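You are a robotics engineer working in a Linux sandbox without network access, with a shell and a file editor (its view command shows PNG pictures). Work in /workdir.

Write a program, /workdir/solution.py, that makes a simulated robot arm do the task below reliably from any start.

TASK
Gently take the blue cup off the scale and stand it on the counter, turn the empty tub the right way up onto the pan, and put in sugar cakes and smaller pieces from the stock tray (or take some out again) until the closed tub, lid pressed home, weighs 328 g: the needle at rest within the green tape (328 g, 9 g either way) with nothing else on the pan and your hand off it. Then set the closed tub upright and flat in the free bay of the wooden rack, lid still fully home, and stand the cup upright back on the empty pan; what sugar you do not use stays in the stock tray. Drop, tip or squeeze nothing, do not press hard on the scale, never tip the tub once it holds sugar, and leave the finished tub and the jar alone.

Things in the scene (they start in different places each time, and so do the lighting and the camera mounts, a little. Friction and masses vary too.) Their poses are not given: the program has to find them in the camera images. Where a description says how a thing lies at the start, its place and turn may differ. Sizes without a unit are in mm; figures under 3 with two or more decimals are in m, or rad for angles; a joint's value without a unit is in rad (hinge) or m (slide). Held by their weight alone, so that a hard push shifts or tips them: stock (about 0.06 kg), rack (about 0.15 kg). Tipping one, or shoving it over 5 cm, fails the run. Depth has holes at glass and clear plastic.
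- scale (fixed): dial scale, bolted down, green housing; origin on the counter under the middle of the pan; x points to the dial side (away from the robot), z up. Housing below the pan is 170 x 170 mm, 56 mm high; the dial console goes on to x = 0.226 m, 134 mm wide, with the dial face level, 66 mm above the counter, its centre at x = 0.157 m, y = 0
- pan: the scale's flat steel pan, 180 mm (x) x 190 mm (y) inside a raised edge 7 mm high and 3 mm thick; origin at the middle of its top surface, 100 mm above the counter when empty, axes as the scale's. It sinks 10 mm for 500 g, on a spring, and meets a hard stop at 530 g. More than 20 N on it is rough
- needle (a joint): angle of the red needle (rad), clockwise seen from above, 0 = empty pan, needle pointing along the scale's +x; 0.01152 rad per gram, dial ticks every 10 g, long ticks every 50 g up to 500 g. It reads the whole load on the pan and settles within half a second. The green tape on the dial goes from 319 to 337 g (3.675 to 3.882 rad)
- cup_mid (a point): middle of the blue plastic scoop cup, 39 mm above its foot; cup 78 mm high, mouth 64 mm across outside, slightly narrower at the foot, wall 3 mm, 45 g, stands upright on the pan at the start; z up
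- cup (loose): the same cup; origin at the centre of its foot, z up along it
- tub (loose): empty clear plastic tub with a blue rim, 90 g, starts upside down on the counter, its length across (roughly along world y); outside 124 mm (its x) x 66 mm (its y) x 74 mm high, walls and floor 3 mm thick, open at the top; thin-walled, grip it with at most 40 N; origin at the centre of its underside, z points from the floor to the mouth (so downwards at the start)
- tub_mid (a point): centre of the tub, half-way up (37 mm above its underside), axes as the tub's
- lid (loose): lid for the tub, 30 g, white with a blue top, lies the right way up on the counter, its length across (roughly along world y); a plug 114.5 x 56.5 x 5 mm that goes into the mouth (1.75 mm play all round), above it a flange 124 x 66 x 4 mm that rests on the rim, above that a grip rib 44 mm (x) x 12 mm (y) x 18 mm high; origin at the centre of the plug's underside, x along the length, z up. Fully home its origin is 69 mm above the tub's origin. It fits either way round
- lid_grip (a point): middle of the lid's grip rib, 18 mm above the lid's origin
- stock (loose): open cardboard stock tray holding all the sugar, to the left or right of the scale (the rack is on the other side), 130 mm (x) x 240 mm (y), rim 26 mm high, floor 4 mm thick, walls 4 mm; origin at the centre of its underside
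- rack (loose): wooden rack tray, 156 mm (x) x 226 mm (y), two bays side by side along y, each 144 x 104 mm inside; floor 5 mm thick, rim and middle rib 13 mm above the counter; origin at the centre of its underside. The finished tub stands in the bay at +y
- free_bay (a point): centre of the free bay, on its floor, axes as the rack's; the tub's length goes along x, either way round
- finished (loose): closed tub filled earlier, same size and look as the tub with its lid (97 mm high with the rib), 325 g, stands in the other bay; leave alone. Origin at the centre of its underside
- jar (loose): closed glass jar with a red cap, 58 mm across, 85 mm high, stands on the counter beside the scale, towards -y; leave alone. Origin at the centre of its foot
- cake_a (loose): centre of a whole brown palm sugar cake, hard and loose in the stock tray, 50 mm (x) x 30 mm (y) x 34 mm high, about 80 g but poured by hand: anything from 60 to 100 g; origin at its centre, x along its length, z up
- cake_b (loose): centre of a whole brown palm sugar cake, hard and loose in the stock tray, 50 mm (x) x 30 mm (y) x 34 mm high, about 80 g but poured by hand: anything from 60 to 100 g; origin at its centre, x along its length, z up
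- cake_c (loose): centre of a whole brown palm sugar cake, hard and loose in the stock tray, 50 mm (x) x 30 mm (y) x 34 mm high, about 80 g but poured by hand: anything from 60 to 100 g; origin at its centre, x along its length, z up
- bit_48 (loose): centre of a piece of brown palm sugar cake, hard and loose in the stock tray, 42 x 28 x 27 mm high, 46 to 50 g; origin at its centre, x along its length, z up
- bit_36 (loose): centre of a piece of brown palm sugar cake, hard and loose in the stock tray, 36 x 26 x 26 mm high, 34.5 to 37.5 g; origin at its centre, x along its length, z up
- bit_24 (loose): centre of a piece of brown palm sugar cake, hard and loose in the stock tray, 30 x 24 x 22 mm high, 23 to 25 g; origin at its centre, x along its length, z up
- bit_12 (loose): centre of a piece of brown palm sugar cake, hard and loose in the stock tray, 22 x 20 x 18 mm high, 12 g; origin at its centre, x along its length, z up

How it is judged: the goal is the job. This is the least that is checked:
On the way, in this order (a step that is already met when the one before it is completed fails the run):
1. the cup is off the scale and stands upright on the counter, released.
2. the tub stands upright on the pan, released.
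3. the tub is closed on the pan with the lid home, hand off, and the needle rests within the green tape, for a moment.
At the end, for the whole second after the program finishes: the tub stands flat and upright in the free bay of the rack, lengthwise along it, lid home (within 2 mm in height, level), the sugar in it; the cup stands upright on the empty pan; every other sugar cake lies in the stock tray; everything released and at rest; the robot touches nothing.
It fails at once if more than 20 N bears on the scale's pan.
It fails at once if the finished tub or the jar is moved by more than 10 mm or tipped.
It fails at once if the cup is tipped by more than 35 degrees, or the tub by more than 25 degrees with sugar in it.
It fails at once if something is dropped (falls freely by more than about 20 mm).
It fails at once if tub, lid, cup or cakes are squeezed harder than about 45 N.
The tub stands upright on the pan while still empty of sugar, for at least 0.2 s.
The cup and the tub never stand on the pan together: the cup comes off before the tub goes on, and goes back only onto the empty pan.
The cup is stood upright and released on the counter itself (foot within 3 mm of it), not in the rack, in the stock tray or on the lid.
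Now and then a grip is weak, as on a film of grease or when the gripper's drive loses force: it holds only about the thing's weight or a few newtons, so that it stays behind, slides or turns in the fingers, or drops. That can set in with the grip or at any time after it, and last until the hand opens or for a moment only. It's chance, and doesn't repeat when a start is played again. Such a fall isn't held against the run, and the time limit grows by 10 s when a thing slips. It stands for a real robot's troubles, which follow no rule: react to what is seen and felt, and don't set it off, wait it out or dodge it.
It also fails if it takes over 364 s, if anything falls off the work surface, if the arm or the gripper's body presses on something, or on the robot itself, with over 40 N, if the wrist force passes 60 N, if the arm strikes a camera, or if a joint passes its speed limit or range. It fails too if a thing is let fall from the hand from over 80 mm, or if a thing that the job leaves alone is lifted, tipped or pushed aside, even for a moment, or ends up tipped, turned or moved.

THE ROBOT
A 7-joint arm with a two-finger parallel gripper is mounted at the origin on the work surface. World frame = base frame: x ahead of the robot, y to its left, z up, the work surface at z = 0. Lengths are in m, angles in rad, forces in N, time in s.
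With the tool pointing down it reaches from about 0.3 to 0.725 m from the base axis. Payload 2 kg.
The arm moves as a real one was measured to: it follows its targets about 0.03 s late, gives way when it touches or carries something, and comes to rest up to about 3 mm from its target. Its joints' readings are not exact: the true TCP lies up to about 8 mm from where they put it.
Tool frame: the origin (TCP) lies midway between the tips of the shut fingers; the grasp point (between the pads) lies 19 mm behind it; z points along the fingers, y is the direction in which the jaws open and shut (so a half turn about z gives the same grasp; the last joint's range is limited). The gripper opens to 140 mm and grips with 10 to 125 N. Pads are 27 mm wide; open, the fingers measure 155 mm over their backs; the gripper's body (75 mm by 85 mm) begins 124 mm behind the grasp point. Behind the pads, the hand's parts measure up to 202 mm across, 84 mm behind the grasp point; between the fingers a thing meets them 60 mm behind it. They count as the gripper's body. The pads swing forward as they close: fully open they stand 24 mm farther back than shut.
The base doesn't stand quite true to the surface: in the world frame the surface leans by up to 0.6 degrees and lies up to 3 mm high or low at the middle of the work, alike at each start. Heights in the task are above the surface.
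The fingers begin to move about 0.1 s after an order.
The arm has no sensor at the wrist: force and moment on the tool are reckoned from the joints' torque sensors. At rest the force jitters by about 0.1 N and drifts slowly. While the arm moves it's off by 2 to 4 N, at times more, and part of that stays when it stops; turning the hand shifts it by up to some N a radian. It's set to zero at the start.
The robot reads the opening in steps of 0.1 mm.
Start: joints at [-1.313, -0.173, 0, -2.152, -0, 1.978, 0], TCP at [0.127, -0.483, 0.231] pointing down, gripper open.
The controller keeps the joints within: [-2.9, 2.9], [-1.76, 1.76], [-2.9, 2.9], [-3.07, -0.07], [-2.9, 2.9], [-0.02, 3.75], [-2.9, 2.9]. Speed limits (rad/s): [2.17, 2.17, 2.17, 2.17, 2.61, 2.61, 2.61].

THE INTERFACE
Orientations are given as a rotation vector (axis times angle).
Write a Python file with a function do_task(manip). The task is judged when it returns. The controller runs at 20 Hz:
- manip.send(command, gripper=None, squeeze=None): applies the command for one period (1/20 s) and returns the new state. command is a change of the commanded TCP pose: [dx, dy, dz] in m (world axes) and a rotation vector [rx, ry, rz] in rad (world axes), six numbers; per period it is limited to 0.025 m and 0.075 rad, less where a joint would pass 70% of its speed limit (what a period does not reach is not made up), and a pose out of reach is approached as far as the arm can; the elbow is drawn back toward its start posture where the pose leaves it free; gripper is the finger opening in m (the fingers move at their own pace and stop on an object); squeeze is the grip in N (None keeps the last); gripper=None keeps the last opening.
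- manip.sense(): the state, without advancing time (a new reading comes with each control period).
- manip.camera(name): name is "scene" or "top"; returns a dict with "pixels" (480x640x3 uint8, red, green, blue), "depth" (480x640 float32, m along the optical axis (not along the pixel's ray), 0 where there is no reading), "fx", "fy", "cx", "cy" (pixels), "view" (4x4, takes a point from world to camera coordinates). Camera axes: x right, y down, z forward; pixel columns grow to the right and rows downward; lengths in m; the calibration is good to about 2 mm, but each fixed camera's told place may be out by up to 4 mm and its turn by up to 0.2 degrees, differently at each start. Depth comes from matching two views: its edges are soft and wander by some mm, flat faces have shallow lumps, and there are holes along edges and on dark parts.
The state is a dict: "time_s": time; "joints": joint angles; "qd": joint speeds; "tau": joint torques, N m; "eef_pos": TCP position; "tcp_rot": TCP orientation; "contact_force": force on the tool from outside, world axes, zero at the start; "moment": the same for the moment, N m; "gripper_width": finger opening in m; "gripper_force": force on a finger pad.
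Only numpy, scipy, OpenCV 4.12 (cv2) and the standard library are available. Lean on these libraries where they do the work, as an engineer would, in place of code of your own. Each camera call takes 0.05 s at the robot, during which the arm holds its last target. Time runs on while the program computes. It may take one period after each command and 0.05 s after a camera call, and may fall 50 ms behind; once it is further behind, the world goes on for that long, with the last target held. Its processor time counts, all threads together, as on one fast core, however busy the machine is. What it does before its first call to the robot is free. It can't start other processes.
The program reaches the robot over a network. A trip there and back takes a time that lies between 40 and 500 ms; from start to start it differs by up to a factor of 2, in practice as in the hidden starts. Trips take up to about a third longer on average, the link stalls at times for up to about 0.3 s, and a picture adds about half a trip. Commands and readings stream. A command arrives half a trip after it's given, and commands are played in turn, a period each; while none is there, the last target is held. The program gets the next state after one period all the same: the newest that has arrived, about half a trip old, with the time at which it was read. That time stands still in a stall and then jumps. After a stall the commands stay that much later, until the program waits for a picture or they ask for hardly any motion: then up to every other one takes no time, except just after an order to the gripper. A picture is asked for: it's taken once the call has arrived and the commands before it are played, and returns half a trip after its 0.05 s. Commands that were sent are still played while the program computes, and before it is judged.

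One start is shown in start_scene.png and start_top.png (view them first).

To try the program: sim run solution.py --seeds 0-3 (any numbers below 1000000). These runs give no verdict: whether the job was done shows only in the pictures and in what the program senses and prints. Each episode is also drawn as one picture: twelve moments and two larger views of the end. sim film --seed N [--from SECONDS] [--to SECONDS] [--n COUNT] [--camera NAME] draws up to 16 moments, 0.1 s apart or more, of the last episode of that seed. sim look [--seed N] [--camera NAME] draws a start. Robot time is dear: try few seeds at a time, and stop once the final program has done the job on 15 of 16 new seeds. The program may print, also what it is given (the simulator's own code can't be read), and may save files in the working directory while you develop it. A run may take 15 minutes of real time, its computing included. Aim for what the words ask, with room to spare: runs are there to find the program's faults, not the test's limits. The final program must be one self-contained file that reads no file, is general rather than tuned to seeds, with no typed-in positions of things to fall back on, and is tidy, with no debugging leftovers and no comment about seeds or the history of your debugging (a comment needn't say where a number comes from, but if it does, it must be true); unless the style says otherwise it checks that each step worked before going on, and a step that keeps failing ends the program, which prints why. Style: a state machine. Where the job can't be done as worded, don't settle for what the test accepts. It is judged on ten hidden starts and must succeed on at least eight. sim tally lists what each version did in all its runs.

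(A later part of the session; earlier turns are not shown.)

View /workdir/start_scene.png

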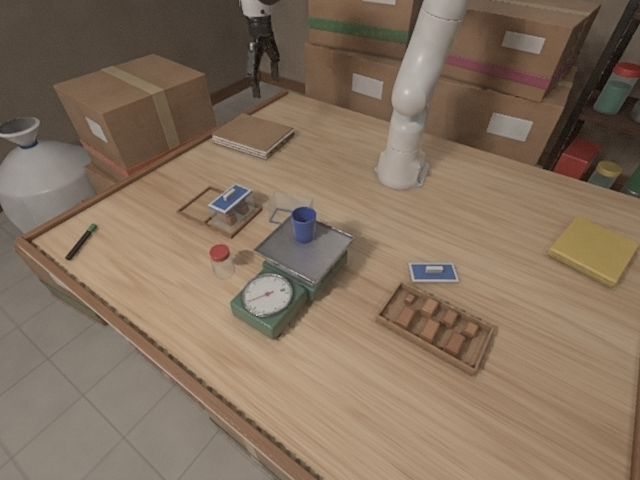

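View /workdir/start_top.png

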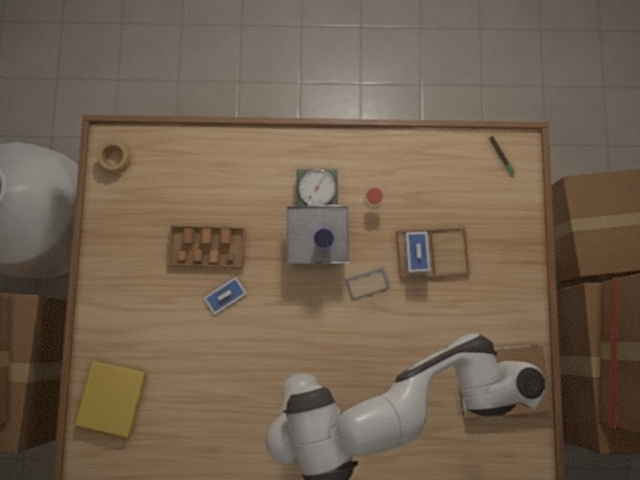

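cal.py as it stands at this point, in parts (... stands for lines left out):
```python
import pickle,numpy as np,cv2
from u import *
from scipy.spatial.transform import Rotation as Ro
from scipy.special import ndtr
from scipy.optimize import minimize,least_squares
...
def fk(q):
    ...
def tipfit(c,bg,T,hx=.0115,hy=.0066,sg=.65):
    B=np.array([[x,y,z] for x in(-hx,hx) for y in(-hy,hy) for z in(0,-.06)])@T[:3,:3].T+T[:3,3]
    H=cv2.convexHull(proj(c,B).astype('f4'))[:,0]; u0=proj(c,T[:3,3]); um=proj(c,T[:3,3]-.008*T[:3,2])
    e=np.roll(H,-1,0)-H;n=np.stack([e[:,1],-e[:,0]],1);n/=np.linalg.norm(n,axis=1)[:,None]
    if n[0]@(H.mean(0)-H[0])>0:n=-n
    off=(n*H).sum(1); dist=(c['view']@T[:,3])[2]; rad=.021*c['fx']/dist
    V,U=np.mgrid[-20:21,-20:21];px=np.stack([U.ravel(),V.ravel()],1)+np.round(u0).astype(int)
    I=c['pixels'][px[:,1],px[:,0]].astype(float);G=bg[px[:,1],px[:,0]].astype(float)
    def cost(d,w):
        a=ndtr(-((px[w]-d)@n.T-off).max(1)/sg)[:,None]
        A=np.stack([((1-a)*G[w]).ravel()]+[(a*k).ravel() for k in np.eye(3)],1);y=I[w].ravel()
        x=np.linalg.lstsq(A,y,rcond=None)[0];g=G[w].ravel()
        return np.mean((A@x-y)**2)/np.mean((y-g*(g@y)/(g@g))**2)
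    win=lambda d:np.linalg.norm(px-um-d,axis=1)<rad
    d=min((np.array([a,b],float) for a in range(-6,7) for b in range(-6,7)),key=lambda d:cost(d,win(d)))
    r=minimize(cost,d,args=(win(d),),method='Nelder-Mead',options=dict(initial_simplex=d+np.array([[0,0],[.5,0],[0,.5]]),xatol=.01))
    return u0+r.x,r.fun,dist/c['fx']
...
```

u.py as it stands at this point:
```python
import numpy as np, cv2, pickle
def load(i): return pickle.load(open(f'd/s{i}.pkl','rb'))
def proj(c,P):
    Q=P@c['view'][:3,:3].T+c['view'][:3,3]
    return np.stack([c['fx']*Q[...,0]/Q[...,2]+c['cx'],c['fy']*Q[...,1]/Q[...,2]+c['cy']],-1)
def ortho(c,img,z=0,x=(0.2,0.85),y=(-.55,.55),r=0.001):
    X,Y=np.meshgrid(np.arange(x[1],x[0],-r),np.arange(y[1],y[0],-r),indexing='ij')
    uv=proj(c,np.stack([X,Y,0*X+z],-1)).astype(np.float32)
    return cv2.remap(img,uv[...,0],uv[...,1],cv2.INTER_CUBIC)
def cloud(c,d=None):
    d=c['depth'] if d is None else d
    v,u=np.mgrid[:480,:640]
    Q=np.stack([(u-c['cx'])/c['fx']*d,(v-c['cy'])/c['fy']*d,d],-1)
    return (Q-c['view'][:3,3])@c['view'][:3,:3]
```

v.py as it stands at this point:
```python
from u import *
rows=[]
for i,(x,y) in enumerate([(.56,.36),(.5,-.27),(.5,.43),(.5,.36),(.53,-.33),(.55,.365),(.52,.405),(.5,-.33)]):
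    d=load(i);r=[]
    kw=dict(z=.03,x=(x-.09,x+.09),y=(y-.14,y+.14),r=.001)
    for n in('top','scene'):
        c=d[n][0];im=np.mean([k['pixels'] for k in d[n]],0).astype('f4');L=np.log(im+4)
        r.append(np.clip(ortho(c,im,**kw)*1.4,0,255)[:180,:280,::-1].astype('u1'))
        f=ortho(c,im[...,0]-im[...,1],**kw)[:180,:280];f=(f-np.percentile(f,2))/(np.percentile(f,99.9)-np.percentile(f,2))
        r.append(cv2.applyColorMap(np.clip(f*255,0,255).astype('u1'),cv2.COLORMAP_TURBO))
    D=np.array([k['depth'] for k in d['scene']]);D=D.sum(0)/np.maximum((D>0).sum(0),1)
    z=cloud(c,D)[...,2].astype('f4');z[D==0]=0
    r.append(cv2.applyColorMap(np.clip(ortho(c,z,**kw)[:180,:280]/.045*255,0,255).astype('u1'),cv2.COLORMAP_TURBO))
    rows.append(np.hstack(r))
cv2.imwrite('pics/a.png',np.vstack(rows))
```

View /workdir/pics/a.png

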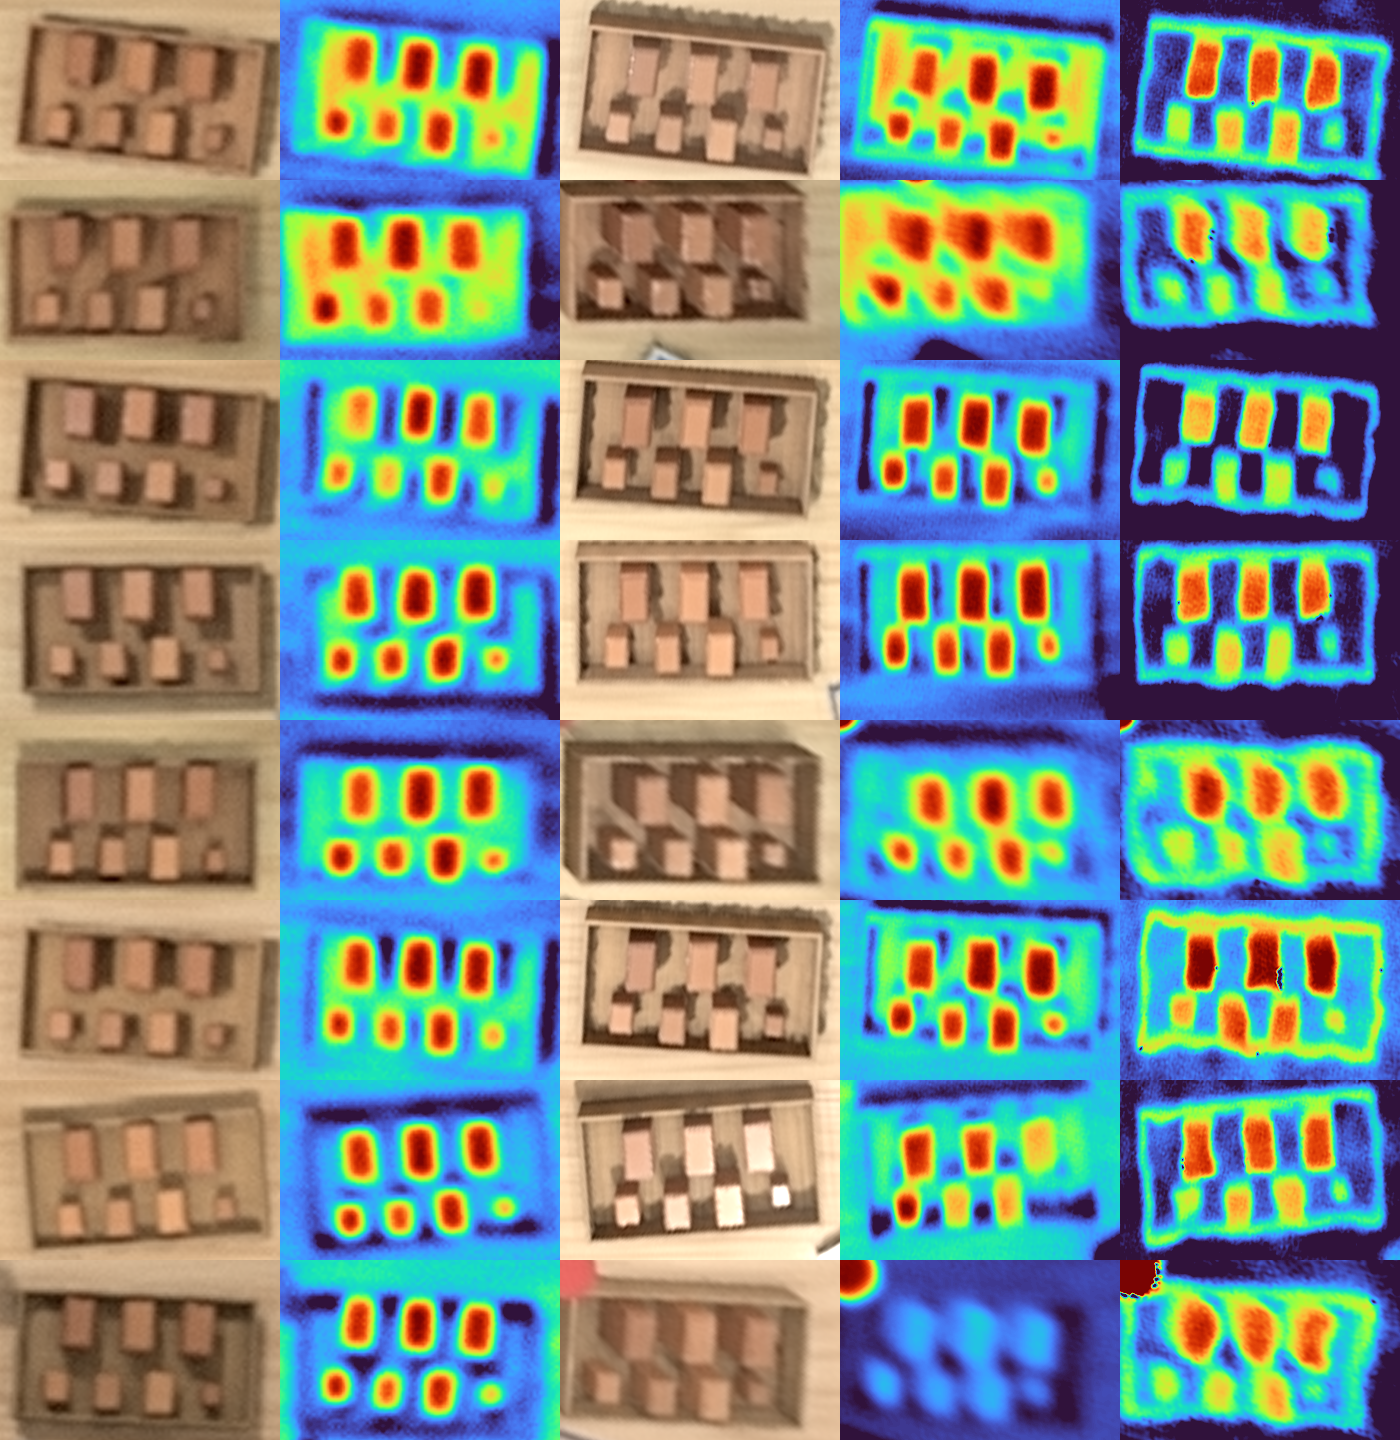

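```bash
cd /workdir; mkdir -p src; cat > src/a_base.py <<'E'
"""Weigh 328 g of palm sugar into a tub, close it and put it in the rack.

The file has four layers: geometry and calibration, vision, the arm, and the
state machine (class Job) that does the task.

Lengths are in m and weights in g. Positions are in the counter frame: the
world frame, levelled so that the counter is z = 0. A hand pose is the vector
(x, y, z, yaw, tilt) of the TCP; the jaws always shut along a level line, and a
positive tilt swings the fingers from straight down towards the yaw direction.
"""
from collections import Counter
from dataclasses import dataclass, replace
from itertools import product

import cv2
import numpy as np
from scipy.optimize import linear_sum_assignment, minimize
from scipy.spatial.transform import Rotation
from scipy.special import ndtr

cv2.setNumThreads(1)

# The things.
TARGET_G, TAPE_G, LID_G = 328.0, 9.0, 30.0
RAD_PER_G, SINK_PER_G, STOP_G = 0.01152, 0.010 / 500, 530.0
PAN_Z, PAN_SIZE = 0.100, (0.186, 0.196, 0.107)
DIAL_X, DIAL_Z, DIAL_RADIUS, NEEDLE_Z = 0.157, 0.066, 0.060, 0.068
CONSOLE_SIZE = (0.138, 0.134, 0.074)
CUP_SIZE, CUP_FOOT = (0.064, 0.064, 0.078), 0.054
TUB_SIZE, TUB_WALL = (0.124, 0.066, 0.074), 0.003
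TUB_ON_END, TUB_ON_SIDE = (0.074, 0.066, 0.124), (0.074, 0.124, 0.066)
LID_SIZE, LID_TOP, LID_HOME, LID_PLUG, RIB_WIDTH = (0.124, 0.066, 0.027), 0.009, 0.069, 0.005, 0.012
STOCK_SIZE, STOCK_WALL = (0.130, 0.240, 0.026), 0.004
RACK_SIZE, RACK_FLOOR, BAY_Y = (0.156, 0.226, 0.013), 0.005, 0.055
JAR_SIZE = (0.058, 0.058, 0.085)
CAKE = 80
SUGAR_SIZE = {CAKE: (0.050, 0.030, 0.034), 48: (0.042, 0.028, 0.027), 36: (0.036, 0.026, 0.026),
              24: (0.030, 0.024, 0.022), 12: (0.022, 0.020, 0.018)}
SUGAR_KINDS = (CAKE, CAKE, CAKE, 48, 36, 24, 12)

# The robot. LINKS holds the modified Denavit-Hartenberg a, d, alpha up to the TCP.
PERIOD = 0.05
QUARTER = np.pi / 2
LINKS = ((0, 0.333, 0), (0, 0, -QUARTER), (0, 0.316, QUARTER), (0.0825, 0, QUARTER),
         (-0.0825, 0.384, -QUARTER), (0, 0, QUARTER), (0.088, 0.350866, QUARTER))
JOINT_LOW = np.array([-2.9, -1.76, -2.9, -3.07, -2.9, -0.02, -2.9])
JOINT_HIGH = np.array([2.9, 1.76, 2.9, -0.07, 2.9, 3.75, 2.9])
JOINT_SPEED = np.array([2.17] * 4 + [2.61] * 3)
PAD_DEPTH, MAX_OPENING = 0.019, 0.140
CAMERAS = ("top", "scene")


class StepFailed(Exception):
    """A step did not work; the state machine may try it again."""


# ---------------------------------------------------------------- geometry

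def wrap(angle, period=2 * np.pi):
    return (angle + period / 2) % period - period / 2


def about_z(yaw):
    c, s = np.cos(yaw), np.sin(yaw)
    return np.array([[c, -s, 0], [s, c, 0], [0, 0, 1]])


def rigid(shift, turn):
    matrix = np.eye(4)
    matrix[:3, :3], matrix[:3, 3] = cv2.Rodrigues(np.array(turn, float))[0], shift
    return matrix


def outline(length, width, z, grow=0.0, count=(12, 8)):
    """Points on the sides of a rectangle, pushed outwards by `grow`."""
    along, across = (np.linspace(-0.42, 0.42, n) for n in count)
    return np.array([(u * length, s * (width / 2 + grow), z) for s in (-1, 1) for u in along]
                    + [(s * (length / 2 + grow), u * width, z) for s in (-1, 1) for u in across])


def circle(radius, z, count=24):
    angle = np.arange(count) * 2 * np.pi / count
    return np.stack([radius * np.cos(angle), radius * np.sin(angle), np.full(count, z)], 1)


@dataclass(eq=False)
class Box:
    """A level box, given by the centre of its underside."""
    foot: np.ndarray
    yaw: float
    size: tuple

    @property
    def top(self):
        return self.foot[2] + self.size[2]

    def world(self, points):
        return np.asarray(points) @ about_z(self.yaw).T + self.foot

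    def local(self, points):
        return (np.asarray(points) - self.foot) @ about_z(self.yaw)

    def covers(self, point, margin=0.0):
        return bool(np.all(np.abs(self.local(point)[:2]) < np.array(self.size[:2]) / 2 + margin))

    def points(self, count=5):
        side = np.linspace(-0.5, 0.5, count)
        return self.world(np.array(list(product(side, side, (0, 1)))) * self.size)

    def distance(self, points):
        """Signed distance to the box, taken as reaching down to the counter."""
        local = self.local(points)
        out = np.c_[np.abs(local[:, :2]) - np.array(self.size[:2]) / 2, local[:, 2] - self.size[2]]
        return np.linalg.norm(np.maximum(out, 0), axis=1) + np.minimum(out.max(1), 0)

    def walls(self, thickness):
        x, y, z = self.size
        return [Box(self.world(np.multiply(side / 2, place)), self.yaw, size) for side in (-1, 1)
                for place, size in (((x - thickness, 0, 0), (thickness, y, z)),
                                    ((0, y - thickness, 0), (x, thickness, z)))]


@dataclass(eq=False)
class Vessel(Box):
    """The tub or the cup. Its mouth faces "up", "down" or "side" (the box's +x)."""
    mouth: str = "up"


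@dataclass(eq=False)
class Sugar(Box):
    kind: int = CAKE
    grams: float = 0.0


def joint_frames(joints):
    frames, frame = [], np.eye(4)
    for q, (a, d, alpha) in zip(joints, LINKS):
        c, s, ca, sa = np.cos(q), np.sin(q), np.cos(alpha), np.sin(alpha)
        frame = frame @ np.array([[c, -s, 0, a], [s * ca, c * ca, -sa, -sa * d],
                                  [s * sa, c * sa, ca, ca * d], [0, 0, 0, 1]])
        frames.append(frame)
    return np.array(frames)


def tool_axes(pose):
    c, s = np.cos(pose[4]), np.sin(pose[4])
    return about_z(pose[3]) @ np.array([[c, 0, s], [0, -1, 0], [s, 0, -c]])


def twist_to(pose, position, axes):
    """The six-number command that takes a tool at position/axes to a hand pose."""
    return np.r_[pose[:3] - position, Rotation.from_matrix(tool_axes(pose) @ axes.T).as_rotvec()]


def joint_step(joints, pose):
    """The smallest joint change towards a hand pose, to first order."""
    frames = joint_frames(joints)
    axes, tcp = frames[:, :3, 2], frames[-1, :3, 3]
    jacobian = np.c_[np.cross(axes, tcp - frames[:, :3, 3]), axes].T
    twist = twist_to(pose, tcp, frames[-1, :3, :3])
    return jacobian.T @ np.linalg.solve(jacobian @ jacobian.T + 1e-4 * np.eye(6), twist)


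def solve_joints(pose):
    """Joint angles for a hand pose, or None if it is not comfortably in reach."""
    bearing = np.arctan2(pose[1], pose[0])
    joints = np.array([bearing, 0.1, 0, -2.1, 0, 2.2, bearing - pose[3]])
    for _ in range(12):
        step = joint_step(joints, pose)
        joints = joints + step * min(1, 0.5 / (np.abs(step).max() + 1e-9))
        if np.abs(step).max() < 0.005:
            inside = np.all((joints > JOINT_LOW + 0.2) & (joints < JOINT_HIGH - 0.3))
            return joints if inside and joints[5] < 3.0 else None
    return None


def setback(opening):
    """How far the fingertips stand behind the TCP; they swing on 100 mm links."""
    return 0.1 - np.sqrt(0.1 ** 2 - (opening / 2 - 0.005) ** 2)


def hand_pose(pad_centre, yaw, width, tilt=0.0):
    """The hand pose that has the grasp point at `pad_centre` at the given opening."""
    pose = np.r_[pad_centre, yaw, tilt]
    pose[:3] += tool_axes(pose)[:, 2] * (PAD_DEPTH + setback(width))
    return pose


def raised(pose, height):
    return pose + (0, 0, height, 0, 0)


def hand_points(pose, opening):
    """Points on the outside of the fingers, the gripper and the wrist."""
    sections = ((0, 0.0075), (0.012, 0.0075), (0.024, 0.0075), (0.037, 0.013), (0.053, 0.013),
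                (0.070, 0.031), (0.100, 0.035))
    fingers = [(x, side * (opening / 2 + y), -back - setback(opening))
               for back, thick in sections for y in (0, thick / 2, thick)
               for x in (-0.0135, 0, 0.0135) for side in (-1, 1)]
    rest = [outline(0.075, 0.130, -0.145, count=(3, 5)), circle(0.1, -0.23, 12), circle(0.1, -0.35, 12)]
    return np.vstack([fingers] + rest) @ tool_axes(pose).T + pose[:3]


def clearance(points, boxes):
    return min(box.distance(points).min() for box in boxes)


class Calibration:
    """Kalman estimate of the errors of both cameras, the joint readings and the counter."""

    CAMERA = {"top": slice(0, 7), "scene": slice(7, 14)}    # shift, turn, zoom
    JOINTS, COUNTER = slice(14, 21), slice(21, 24)          # offsets; height, two leans

    def __init__(self):
        camera = [0.0025] * 3 + [0.0025] * 3 + [0.001]
        self.cov = np.diag(np.square(camera * 2 + [0.004] * 7 + [0.003, 0.007, 0.007]))
        self.errors = np.zeros(len(self.cov))
        self.told = {}
        self._matrices = {}

    def _counter(self, errors):
        height, lean_x, lean_y = errors[self.COUNTER]
        return rigid((0, 0, height + 0.5 * lean_y), (lean_x, lean_y, 0))

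    def matrix(self, name, errors=None):
        """The 3x4 projection from the counter frame to a camera's pixels."""
        if errors is None:
            if name not in self._matrices:
                self._matrices[name] = self.matrix(name, self.errors)
            return self._matrices[name]
        told, error = self.told[name], errors[self.CAMERA[name]]
        zoom = 1 + error[6]
        lens = np.array([[told["fx"] * zoom, 0, told["cx"], 0],
                         [0, told["fy"] * zoom, told["cy"], 0], [0, 0, 1, 0]])
        return lens @ rigid(error[:3], error[3:6]) @ told["view"] @ self._counter(errors)

    def project(self, name, points, errors=None):
        matrix = self.matrix(name, errors)
        scaled = np.asarray(points) @ matrix[:, :3].T + matrix[:, 3]
        return scaled[..., :2] / scaled[..., 2:]

    def unproject(self, name, pixel, z, errors=None):
        """The point at height z that is seen at a pixel."""
        matrix = self.matrix(name, errors)
        x, y, w = np.linalg.solve(np.c_[matrix[:, :2], matrix[:, 2] * z + matrix[:, 3]], [*pixel, 1])
        return np.array([x / w, y / w, z])

    def tool(self, joints, errors=None):
        """The true tool frame for given joint readings."""
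        errors = self.errors if errors is None else errors
        return np.linalg.solve(self._counter(errors), joint_frames(joints + errors[self.JOINTS])[-1])

    def _absorb(self, residual, sigma):
        """Take in a measurement saying residual(errors) = 0, unless it is an outlier."""
        value = np.atleast_1d(residual(self.errors))
        slope = np.array([residual(self.errors + step) - value
                          for step in 1e-5 * np.eye(len(self.errors))]).T / 1e-5
        weight = np.linalg.inv(slope @ self.cov @ slope.T + sigma ** 2 * np.eye(len(value)))
        if value @ weight @ value > 25:
            return False
        gain = self.cov @ slope.T @ weight
        self.errors = self.errors - gain @ value
        self.cov = self.cov - gain @ slope @ self.cov
        self._matrices = {}
        return True

    def saw_fingertip(self, name, joints, pixel):
        return self._absorb(lambda e: self.project(name, self.tool(joints, e)[:3, 3], e) - pixel, 0.2)

    def touched(self, joints, z):
        return self._absorb(lambda e: self.tool(joints, e)[2, 3] - z, 0.0003)

    def saw_twice(self, pixels, z):
        """Both cameras saw the same point, whose height is known."""
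        return self._absorb(lambda e: (self.unproject(CAMERAS[0], pixels[0], z, e)
                                       - self.unproject(CAMERAS[1], pixels[1], z, e))[:2], 0.0007)


E
cat > src/b_vision.py <<'E'
# ------------------------------------------------------------------ vision

class View:
    """The mean of a few pictures from one camera, with the colour cues drawn from it."""

    CUES = {
        "light": lambda r, g, b: np.log(0.3 * r + 0.6 * g + 0.1 * b + 5),
        "red": lambda r, g, b: (r - g) / np.median(g[::8, ::8]),
        "ruddy": lambda r, g, b: np.log((r + 5) / (g + 5)),
        "blue": lambda r, g, b: (b - r) / (b + r + 10),
        "cup": lambda r, g, b: np.minimum(b - r, 2 * (b - g) - 1.2 * np.abs(g - r)) / (b + r + 10),
        "rim": lambda r, g, b: 0.5 * np.log(b + 5) - np.log(r + 5),
        "needle": lambda r, g, b: 0.65 * np.log(r + 5) - np.log(g + 5),
    }

    def __init__(self, name, frames, calibration):
        self.name, self.calibration = name, calibration
        calibration.told.setdefault(name, frames[0])
        self.rgb = sum(frame["pixels"].astype(np.float32) for frame in frames) / len(frames)
        self.depth = frames[-1]["depth"]
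        self._cues = {}

    def cue(self, name):
        if name not in self._cues:
            self._cues[name] = self.CUES[name](*cv2.split(self.rgb))
        return self._cues[name]

    def project(self, points):
        return self.calibration.project(self.name, points)

    def unproject(self, pixel, z):
        return self.calibration.unproject(self.name, pixel, z)

    def range_of(self, points):
        row = self.calibration.matrix(self.name)[2]
        return np.asarray(points) @ row[:3] + row[3]

    def sample(self, image, points, mode=cv2.INTER_CUBIC):
        pixels = self.project(points).astype(np.float32)
        values = cv2.remap(image, pixels.reshape(-1, pixels.shape[-2], 2), None, mode)
        return values.reshape(pixels.shape[:-1])

    def sees(self, points):
        depth = self.sample(self.depth, points, cv2.INTER_NEAREST)
        return (depth == 0) | (depth > self.range_of(points) - 0.05)

    def height_at(self, pixels):
        """Rough height of what some pixels show, from the depth picture."""
        depth = self.depth[pixels[:, 1], pixels[:, 0]]
        if not depth.any():
            return 0.0
        low, high = (self.range_of(self.unproject(pixels.mean(0), z)) for z in (0, 0.1))
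        return 0.1 * (np.median(depth[depth > 0]) - low) / (high - low)

    def blobs(self, mask, least, most):
        """The pixels of each solid patch of a mask within the work area, largest first."""
        mask = cv2.morphologyEx(mask.astype(np.uint8), cv2.MORPH_OPEN, np.ones((3, 3), np.uint8))
        _, labels, stats, centres = cv2.connectedComponentsWithStats(mask)
        found = []
        for label in np.flatnonzero((stats[:, 4] >= least) & (stats[:, 4] <= most)):
            x, y, _ = self.unproject(centres[label], 0)
            if 0.12 < x < 0.9 and abs(y) < 0.65:
                found.append(np.argwhere(labels == label)[:, ::-1])
        return sorted(found, key=len, reverse=True)

    def rectangle(self, pixels, z):
        """(x, y, yaw of the long side) of a patch that lies at height z."""
        hull = cv2.convexHull(pixels.astype(np.int32))[:, 0]
        flat = np.float32([self.unproject(pixel, z)[:2] for pixel in hull])
        (x, y), (a, b), angle = cv2.minAreaRect(flat * 1000)
        return np.array([x / 1000, y / 1000, wrap(np.radians(angle) + QUARTER * (a < b), np.pi)])


def placed(points, poses):
    """Model points (n, 3) at each of some poses (m, 3) of x, y, yaw: (m, n, 3)."""
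    x, y, yaw = np.atleast_2d(poses).T[:, :, None]
    px, py, pz = points.T
    c, s = np.cos(yaw), np.sin(yaw)
    return np.stack([x + c * px - s * py, y + s * px + c * py, pz + 0 * x], -1)


def climb(score, start, span, rounds=5):
    """Maximise a batched score on ever finer grids."""
    best, span = np.array(start, float), np.array(span, float)
    grid = np.array(list(product(*[np.linspace(-s, s, 5 if s else 1) for s in span])))
    for level in range(rounds):
        trials = best + grid * 0.45 ** level
        values = score(trials)
        best = trials[values.argmax()]
    return best, values.max()


def contrast(views, cue, high, low, start, limit):
    """A score of poses: how much a cue is higher at some model points than at their partners."""
    seen = [view.sees(placed(high, start))[0] for view in views]

    def score(poses):
        at_high, at_low, total = placed(high, poses), placed(low, poses), 0
        for view, mask in zip(views, seen):
            step = view.sample(view.cue(cue), at_high) - view.sample(view.cue(cue), at_low)
            total = total + np.tanh(step / limit) @ mask
        return total / max(1, sum(mask.sum() for mask in seen))
    return score


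def silhouette_fitter(views, masks, near):
    """Returns fit(points, start) -> (pose, share matched), matching a convex body to masks."""
    sums = []
    for view, mask in zip(views, masks):
        hidden = (view.depth > 0) & (view.depth < view.range_of(near) - 0.07) & (mask < 0.5)
        sums.append(np.cumsum((2 * mask - 1) * ~hidden, axis=1, dtype=np.float32))
    steps = (np.arange(16)[:, None, None] + 0.5) / 16
    unit = np.array([0.005, 0.005, 0.1])

    def overlap(points, pose):
        # Green's theorem: the sum inside a hull is the row sums taken round its edge.
        total = area = 0.0
        for view, rows in zip(views, sums):
            hull = cv2.convexHull(view.project(placed(points, pose)[0]).astype(np.float32))[:, 0]
            edges = np.roll(hull, -1, 0) - hull
            path = (hull + steps * edges - (0.5, 0)).astype(np.float32)
            total += cv2.remap(rows, path, None, cv2.INTER_LINEAR).mean(0) @ edges[:, 1]
            area += cv2.contourArea(hull)
        return total, area

    def fit(points, start):
        result = minimize(lambda d: -overlap(points, start + d * unit)[0], np.zeros(3), method="Nelder-Mead",
                          options={"initial_simplex": np.eye(4, 3, -1), "xatol": 0.04, "fatol": 1, "maxfev": 120})
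        pose = start + result.x * unit
        return pose, -result.fun, -result.fun / overlap(points, pose)[1]
    return fit


def find_scale(views):
    """The scale, as the box of its pan standing on the counter."""
    top = views[0]
    grey = top.cue("blue") > 0.5 * np.median(top.cue("blue")[150:330, 150:490]) - 0.01
    glass = [patch for patch in top.blobs(top.depth == 0, 700, 2000)
             if grey[patch[:, 1], patch[:, 0]].mean() > 0.7]
    if not glass:
        raise StepFailed("the dial is not in sight")
    dial = max((top.unproject(patch.mean(0), DIAL_Z) for patch in glass), key=lambda point: point[0])
    start, back = (dial[0], dial[1], 0), (DIAL_X, 0, 0)
    face = contrast(views, "light", circle(DIAL_RADIUS - 0.002, DIAL_Z, 48),
                    circle(DIAL_RADIUS + 0.002, DIAL_Z, 48), start, 1.0)
    pan = contrast(views[:1], "blue", outline(*PAN_SIZE, -0.005) - back, outline(*PAN_SIZE, 0.005) - back, start, 0.2)
    turns = start + np.outer(np.arange(-0.6, 0.6, 0.02), (0, 0, 1))
    pose, score = climb(lambda p: face(p) + pan(p), turns[pan(turns).argmax()], (0.005, 0.005, 0.03))
    if score < 0.3:
        raise StepFailed("the scale is not in sight")
    return Box(placed(-np.array([back]), pose)[0, 0], pose[2], PAN_SIZE)


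def find_hub(view, scale):
    """The pixel about which the needle turns."""
    start = (*scale.world((DIAL_X, 0, 0))[:2], 0)
    score = contrast([view], "needle", circle(0.003, NEEDLE_Z), circle(0.008, NEEDLE_Z), start, 1.0)
    pose, _ = climb(score, start, (0.004, 0.004, 0))
    return view.project((pose[0], pose[1], NEEDLE_Z))


def needle_bearing(view, hub):
    """The direction in which the needle points, as a yaw."""
    start = (*view.unproject(hub, NEEDLE_Z)[:2], 0)
    line = np.array([(r, 0, NEEDLE_Z) for r in np.linspace(0.020, 0.047, 14) for _ in "lr"])
    beside = line + np.outer(np.resize((-1, 1), len(line)), (0, 0.005, 0))
    score = contrast([view], "needle", line, beside, start, 0.3)
    turns = start + np.outer(np.arange(0, 2 * np.pi, 0.03), (0, 0, 1))
    pose, strength = climb(score, turns[score(turns).argmax()], (0, 0, 0.03))
    if strength < 0.04:
        raise StepFailed("the needle is not in sight")
    fan = pose + np.outer(np.linspace(-0.12, 0.12, 41), (0, 0, 1))
    return np.average(fan[:, 2], weights=np.maximum(score(fan) - 0.3 * strength, 0))


def find_jar(views):
    caps = views[0].blobs(views[0].cue("ruddy") > 0.65, 120, 500)
    if not caps:
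        raise StepFailed("the jar is not in sight")
    cap = max(caps, key=views[0].height_at)
    return Box(views[0].unproject(cap.mean(0), JAR_SIZE[2]) * (1, 1, 0), 0.0, JAR_SIZE)


def fit_lid(views, start, z):
    """A lid with its underside at height z, by the white border of its blue top."""
    blue = (0.112, 0.054, z + LID_TOP)
    score = contrast(views, "light", outline(*blue, 0.002, (24, 12)), outline(*blue, -0.002, (24, 12)), start, 0.6)
    pose, strength = climb(score, start, (0.006, 0.006, 0.06), 6)
    return Box(np.array([pose[0], pose[1], z]), pose[2], LID_SIZE), strength


def find_lids(views, levels):
    """Every lid in sight; levels(point) lists the heights at which one could lie there."""
    top, lids = views[0], []
    for patch in top.blobs(top.cue("blue") > 0.12, 250, 1200):
        height = top.height_at(patch)
        z = min(levels(top.unproject(patch.mean(0), height)), key=lambda level: abs(level + LID_TOP - height))
        lid, strength = fit_lid([top], top.rectangle(patch, z + LID_TOP), z)
        if strength > 0.25:
            lids.append(fit_lid(views, (*lid.foot[:2], lid.yaw), z)[0])
    return lids


def find_cup(views, floor):
    """The cup, standing or lying; floor(point) is the height of the ground there."""
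    top, fits = views[0], []
    radius, length = CUP_SIZE[0] / 2, CUP_SIZE[2]
    standing = np.vstack([circle(CUP_FOOT / 2, 0), circle(radius, length)])
    masks = [np.clip(view.cue("cup") / 0.2, 0, 1) for view in views]
    for patch in top.blobs(top.cue("cup") > 0.1, 200, 900):
        r, g, b = np.median(top.rgb[patch[:, 1], patch[:, 0]], axis=0)
        if g - r > 0.27 * (b - r):
            continue    # the greener blue of a lid
        z = floor(top.unproject(patch.mean(0), top.height_at(patch)))
        start = top.rectangle(patch, z + length / 2)
        fit = silhouette_fitter(views, masks, (start[0], start[1], z + length))
        pose, score, share = fit(standing + (0, 0, z), start)
        fits.append((score, share, Vessel(np.r_[pose[:2], z], 0.0, CUP_SIZE, "up")))
    _, share, cup = max(fits, key=lambda f: f[0], default=(0, 0, None))
    if share < 0.3:
        raise StepFailed("the cup is not in sight")
    return cup


def fit_rim(views, tub):
    """Sharpen the pose of a tub by its blue rim."""
    x, y, z = tub.size
    if tub.mouth == "side":
        rings = [outline(z - TUB_WALL, y - TUB_WALL, x / 2 - 0.002, grow, (16, 16))[:, ::-1] + (0, 0, z / 2)
                 for grow in (0, -0.006, 0.006)]
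    else:
        rings = [outline(x - TUB_WALL, y - TUB_WALL, z - 0.002 if tub.mouth == "up" else 0.002, grow, (24, 12))
                 for grow in (0, -0.005, 0.005)]
    on, inside, outside = (ring + (0, 0, tub.foot[2]) for ring in rings)
    start = (*tub.foot[:2], tub.yaw)
    score = contrast(views, "rim", np.vstack([on, on]), np.vstack([inside, outside]), start, 0.3)
    pose, strength = climb(score, start, (0.003, 0.003, 0.03))
    return replace(tub, foot=np.r_[pose[:2], tub.foot[2]], yaw=pose[2]), strength


def find_tub(views, floor, other_glass):
    """The open tub, however it rests, by the hole it leaves in the depth pictures."""
    top, fits = views[0], []
    masks = [(view.depth == 0).astype(np.float32) for view in views]
    for view, mask in zip(views, masks):
        for box in other_glass:
            cv2.fillConvexPoly(mask, cv2.convexHull(np.int32(view.project(box.points(2)).round())), 0.4)
    for patch in top.blobs(masks[0] > 0.5, 300, 2500)[:3]:
        z = floor(top.unproject(patch.mean(0), 0.08))
        start = top.rectangle(patch, z + 0.045)
        fit = silhouette_fitter(views, masks, (start[0], start[1], z + 0.045))
        for size, turn in ((TUB_SIZE, 0), (TUB_ON_SIDE, QUARTER), (TUB_ON_END, 0), (TUB_ON_END, QUARTER)):
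            pose, score, share = fit(Box(np.array([0, 0, z]), 0, size).points(2), start + (0, 0, turn))
            ways = (("up", 0), ("down", 0)) if size == TUB_SIZE else (("side", 0), ("side", np.pi))
            fits += [(score, Vessel(np.r_[pose[:2], z], pose[2] + flip, size, mouth))
                     for mouth, flip in ways if share > 0.3]
    best = max((score for score, _ in fits), default=0)
    tub, strength = max((fit_rim(views, tub) for score, tub in fits if score > 0.9 * best),
                        key=lambda f: f[1], default=(None, 0))
    if strength < 0.08:
        raise StepFailed("the tub is not in sight")
    return tub


def find_rack(views, finished):
    """The rack, by its dark rim round the finished tub and the bay next to that."""
    bays = [np.vstack([outline(0.150, 0.110, RACK_SIZE[2] - 0.003, grow) + (0, side * BAY_Y, 0) for side in (-1, 1)])
            for grow in (0, -0.007, 0.007)]
    yaw = wrap(finished.yaw, np.pi)
    start = (*(finished.foot - about_z(yaw)[:, 1] * BAY_Y)[:2], yaw)
    on, beside = np.vstack([bays[0], bays[0]]), np.vstack(bays[1:])
    dark, brown = contrast(views, "light", beside, on, start, 0.2), contrast(views, "ruddy", on, beside, start, 0.1)
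    pose, strength = climb(lambda p: dark(p) + brown(p), start, (0.008, 0.010, 0.06))
    if strength < 0.3:
        raise StepFailed("the rack is not in sight")
    return Box(np.r_[pose[:2], 0], pose[2], RACK_SIZE)


def sugar_spots(top, image, allowed, count):
    """Pixels of the strongest sugar-sized spots of an image, where allowed(pixel) holds."""
    spots = cv2.GaussianBlur(image, (0, 0), 2.0) - cv2.GaussianBlur(image, (0, 0), 6.0)
    peaks = np.argwhere((spots == cv2.dilate(spots, np.ones((9, 9), np.uint8))) & (spots > 0.012))
    peaks = peaks[np.argsort(-spots[tuple(peaks.T)])][:, ::-1]
    return [pixel for pixel in peaks if allowed(pixel)][:count]


def find_stock(views, scale, rack, jar):
    """The stock tray: the brown patch on the side of the scale away from the rack."""
    top = views[0]
    side = -np.sign(scale.local(rack.foot)[1])
    ruddy = top.cue("ruddy").copy()
    wood = np.median(ruddy[150:330, 150:490])
    cv2.fillConvexPoly(ruddy, cv2.convexHull(np.int32(top.project(jar.points(2)))), float(wood))
    patch = cv2.blur(np.clip(ruddy - wood, 0, 0.15), (78, 42))
    grid = np.array(list(product(np.arange(0.35, 0.72, 0.004), scale.foot[1] + side * np.arange(0.2, 0.6, 0.004), [0.02])))
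    start = np.r_[grid[top.sample(patch, grid).argmax(), :2], 0]
    edge = contrast(views[:1], "ruddy", outline(*STOCK_SIZE, -0.004), outline(*STOCK_SIZE, 0.006), start, 0.1)
    start, strength = climb(edge, start, (0.016, 0.016, 0.16))
    if strength < 0.2:
        raise StepFailed("the stock tray is not in sight")
    on = outline(*STOCK_SIZE, -STOCK_WALL / 2, (12, 20))
    beside = np.vstack([outline(*STOCK_SIZE, grow - STOCK_WALL / 2, (12, 20)) for grow in (-0.004, 0.004)])
    pose, _ = climb(contrast(views, "light", np.vstack([on, on]), beside, start, 0.2), start, (0.005, 0.005, 0.03))
    return Box(np.r_[pose[:2], 0], pose[2], STOCK_SIZE)


def fit_sugar(views, piece, span=(0.004, 0.004, 0.12)):
    """Sharpen the pose of a piece by the edges and the colour of its top face."""
    face, start = (*piece.size[:2], piece.top), (*piece.foot[:2], piece.yaw)
    edge = contrast(views, "light", outline(*face, -0.0017, (7, 6)), outline(*face, 0.0017, (7, 6)), start, 0.2)
    colour = contrast(views[:1], "red", outline(*face, -0.004, (5, 4)), outline(*face, 0.004, (5, 4)), start, 0.2)
    pose, strength = climb(lambda p: edge(p) + colour(p), start, span, 4)
    return replace(piece, foot=np.r_[pose[:2], piece.foot[2]], yaw=pose[2]), strength


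def find_stock_sugar(views, stock):
    """All the pieces in the full tray, each spot matched to the size that suits it."""
    top = views[0]
    spots = sugar_spots(top, top.cue("red"), lambda pixel: stock.covers(top.unproject(pixel, 0.03), -0.012),
                        len(SUGAR_KINDS))
    if len(spots) < len(SUGAR_KINDS):
        raise StepFailed("not all the sugar is in sight")
    fits = [{kind: fit_sugar(views, Sugar(top.unproject(pixel, STOCK_WALL + size[2]) - (0, 0, size[2]),
                                          stock.yaw, size, kind, kind))
             for kind, size in SUGAR_SIZE.items()} for pixel in spots]
    rows, columns = linear_sum_assignment([[fit[kind][1] for kind in SUGAR_KINDS] for fit in fits], maximize=True)
    return [fits[row][SUGAR_KINDS[column]][0] for row, column in zip(rows, columns)]


def find_fingertip(view, empty, tool):
    """The pixel of the tip of the shut fingers, or None.

    The tip is drawn as a dark block over `empty`, a view without the hand, and
    shifted until the drawing matches the picture.
    """
    block = np.array(list(product((-0.0124, 0.0124), (-0.0068, 0.0068), (-0.06, -0.0008))))
    hull = cv2.convexHull(view.project(block @ tool[:3, :3].T + tool[:3, 3]).astype(np.float32))[:, 0]
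    normals = (np.roll(hull, -1, 0) - hull)[:, ::-1] * (1, -1)
    normals /= np.linalg.norm(normals, axis=1, keepdims=True)
    tip, middle = view.project([tool[:3, 3], tool[:3, 3] - 0.008 * tool[:3, 2]])
    radius = 0.021 * view.calibration.told[view.name]["fx"] / view.range_of(tool[:3, 3])
    disc = np.array([p for p in product(range(-15, 16), repeat=2) if np.hypot(*p) < radius])
    if not (30 < tip[0] < 610 and 30 < tip[1] < 450):
        return None

    def misfit(shift, window):
        pixels = disc + np.round(middle + window).astype(int)
        seen, ground = (v.rgb[pixels[:, 1], pixels[:, 0]].astype(float) for v in (view, empty))
        cover = ndtr(-((pixels - shift) @ normals.T - (normals * hull).sum(1)).max(1) / 0.65)[:, None]
        parts = np.stack([(1 - cover) * ground] + [cover * colour for colour in np.eye(3)], -1).reshape(-1, 4)
        seen, ground = seen.ravel(), ground.ravel()
        drawing = parts @ np.linalg.solve(parts.T @ parts + 1e-6 * np.eye(4), parts.T @ seen)
        return np.sum((seen - drawing) ** 2) / np.sum((seen - ground * (ground @ seen) / (ground @ ground)) ** 2)

    start = min(np.array(list(product(np.arange(-6, 6.1, 1.5), repeat=2))), key=lambda shift: misfit(shift, shift))
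    result = minimize(misfit, start, args=(start,), method="Nelder-Mead",
                      options={"initial_simplex": start + 0.7 * np.eye(3, 2, -1), "xatol": 0.03, "fatol": 1e-3})
    return tip + result.x if result.fun < 0.2 else None


E
cat > t1.py <<'E'
import pickle,time,sys
exec(open('src/a_base.py').read()+open('src/b_vision.py').read())
np.set_printoptions(suppress=True,linewidth=200,precision=1)
_c=climb
S=[]
def climb(*a,**k):
    r=_c(*a,**k);S.append(round(float(r[1]),2));return r
def draw(v,boxes,roi,k=3):
    a,b,e,f=roi;im=cv2.resize(np.clip(v.rgb*1.25,0,255).astype('u1')[a:b,e:f,::-1],None,fx=k,fy=k,interpolation=cv2.INTER_CUBIC)
    for bx in boxes:
        p=(v.project(bx.points(2))-(e,a)+.5)*k-.5
        cv2.polylines(im,[np.int32(p[[1,3,7,5]]*16)],True,(0,255,0),1,cv2.LINE_AA,4)
    return im
ims=[]
for i in range(8):
    d=pickle.load(open(f'd/s{i}.pkl','rb'));cal=Calibration();V=[View(n,d[n],cal) for n in CAMERAS]
    def T(f,*a):
        S.clear();t=time.process_time();r=f(*a);print(' ',f.__name__,round(time.process_time()-t,3),S[:8],end=';');return r
    lids=T(find_lids,V,lambda p:(0,.074))
    for l in lids:
        f=[fit_lid([v],(*l.foot[:2],l.yaw),l.foot[2]) for v in V];print((f[0][0].foot-f[1][0].foot)*1e3,cal.saw_twice([v.project(b.foot+(0,0,LID_TOP)) for v,(b,s) in zip(V,f)],l.foot[2]+LID_TOP),end='')
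    sc=T(find_scale,V);fl=lambda p:.099 if sc.covers(p) else 0
    fin=max(lids,key=lambda l:l.foot[2]);jar=T(find_jar,V);cup=T(find_cup,V,fl);con=Box(sc.world((DIAL_X,0,0)),sc.yaw,CONSOLE_SIZE)
    tub=T(find_tub,V,fl,[con,jar,Box(fin.foot*(1,1,0),fin.yaw,(.124,.066,.1))]);rack=T(find_rack,V,fin);st=T(find_stock,V,sc,rack,jar);su=T(find_stock_sugar,V,st)
    print('\n',i,tub.mouth,tub.size,[round(wrap(sc.yaw-T(needle_bearing,v,find_hub(v,sc)))/RAD_PER_G,1) for v in V])
    print([(p.kind,*(st.local(p.foot)[:2]*1e3).round().tolist(),round(float(p.yaw-st.yaw),2)) for p in sorted(su,key=lambda p:(p.kind,p.foot[1]))])
    ims.append(draw(V[0],[sc,con,jar,cup,tub,rack,st]+su+[replace(l,size=(.124,.066,.009)) for l in lids],(150,335,125,490),2.7))
cv2.imwrite('pics/a.png',np.vstack([np.hstack(ims[i:i+2]) for i in range(0,8,2)]))
E
python3 t1.py
```

View /workdir/pics/a.png

```text
  find_lids 0.038 [0.46, 0.29, 0.48, 0.29, 0.16];[-5.4 -1.8  0. ] True[11.7  6.3  0. ] True  find_scale 0.01 [0.65];  find_jar 0.003 [];  find_cup 0.017 [];  find_tub 0.166 [0.11, 0.2, 0.15, 0.09];  find_rack 0.029 [0.94];  find_stock 0.018 [0.78, 0.18];  find_stock_sugar 0.133 [0.62, 0.7, 0.62, 0.61, 0.42, 0.52, 0.54, 0.51];  needle_bearing 0.002 [0.15];  needle_bearing 0.001 [0.24];
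 0 down (0.124, 0.066, 0.074) [np.float64(47.0), np.float64(44.9)]
[(12, -39.0, 80.0, 0.18), (24, -35.0, 29.0, 0.15), (36, -34.0, -24.0, 0.16), (48, 35.0, 62.0, 0.14), (80, 38.0, -104.0, 0.03), (80, 36.0, -58.0, -0.01), (80, 38.0, 3.0, 0.09)]
  find_lids 0.039 [0.44, 0.3, 0.42, 0.28, 0.17];[-0.9  0.5  0. ] True[0.7 0.1 0. ] True  find_scale 0.012 [0.65];  find_jar 0.004 [];  find_cup 0.018 [];  find_tub 0.124 [0.05, 0.18, 0.24, 0.09];  find_rack 0.03 [0.42];  find_stock 0.019 [0.76, 0.07];  find_stock_sugar 0.139 [0.75, 0.73, 0.62, 0.62, 0.63, 0.37, 0.44, 0.57];  needle_bearing 0.002 [0.15];  needle_bearing 0.002 [0.42];
 1 side (0.074, 0.124, 0.066) [np.float64(47.6), np.float64(46.6)]
[(12, -31.0, 80.0, 0.01), (24, 41.0, 63.0, -0.01), (36, -37.0, 31.0, -0.1), (48, -34.0, -21.0, -0.13), (80, 37.0, -103.0, 0.06), (80, 39.0, -56.0, 0.01), (80, 41.0, 3.0, -0.03)]
  find_lids 0.037 [0.49, 0.3, 0.46, 0.44, 0.17];[  1.8 -10.2   0. ] True[0.9 5.  0. ] True  find_scale 0.01 [0.73];  find_jar 0.003 [];  find_cup 0.018 [];  find_tub 0.073 [0.11, 0.34, 0.07, 0.05];  find_rack 0.026 [1.0];  find_stock 0.016 [0.79, 0.29];  find_stock_sugar 0.125 [1.06, 1.08, 0.96, 0.86, 0.67, 0.74, 1.11, 1.13];  needle_bearing 0.001 [0.16];  needle_bearing 0.001 [0.26];
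 2 down (0.124, 0.066, 0.074) [np.float64(45.3), np.float64(44.7)]
[(12, -35.0, -61.0, -0.0), (24, -34.0, 94.0, -0.01), (36, -34.0, 41.0, 0.02), (48, -32.0, -10.0, 0.03), (80, 29.0, -42.0, -0.02), (80, 31.0, 14.0, -0.01), (80, 29.0, 72.0, 0.07)]
  find_lids 0.04 [0.48, 0.35, 0.51, 0.41, 0.3, 0.18];[-3.4 -6.1  0. ] True[-3.5 -2.2  0. ] True[-0.5 -0.8  0. ] True  find_scale 0.011 [0.62];  find_jar 0.003 [];  find_cup 0.019 [];  find_tub 0.108 [0.18, 0.25, 0.22, 0.1];  find_rack 0.025 [1.1];  find_stock 0.017 [0.7, 0.2];  find_stock_sugar 0.121 [0.78, 1.0, 1.0, 0.9, 0.68, 0.93, 0.92, 0.87];  needle_bearing 0.001 [0.15];  needle_bearing 0.001 [0.24];
 3 down (0.124, 0.066, 0.074) [np.float64(46.6), np.float64(45.2)]
[(12, -27.0, 77.0, 0.08), (24, -23.0, -71.0, 0.21), (36, -28.0, 26.0, 0.01), (48, -26.0, -27.0, 0.03), (80, 39.0, -62.0, 0.03), (80, 38.0, -2.0, -0.02), (80, 39.0, 61.0, -0.03)]
  find_lids 0.031 [0.46, 0.49, 0.43, 0.38, 0.19];[4.1 2.6 0. ] True[-0.5  3.7  0. ] True  find_scale 0.009 [0.64];  find_jar 0.002 [];
Traceback (most recent call last):
  File "/workdir/t1.py", line 23, in <module>
    fin=max(lids,key=lambda l:l.foot[2]);jar=T(find_jar,V);cup=T(find_cup,V,fl);con=Box(sc.world((DIAL_X,0,0)),sc.yaw,CONSOLE_SIZE)
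                                                               ~^^^^^^^^^^^^^^^
  File "/workdir/t1.py", line 18, in T
    S.clear();t=time.process_time();r=f(*a);print(' ',f.__name__,round(time.process_time()-t,3),S[:8],end=';');return r
                                      ~^^^^
  File "<string>", line 499, in find_cup
StepFailed: the cup is not in sight
```

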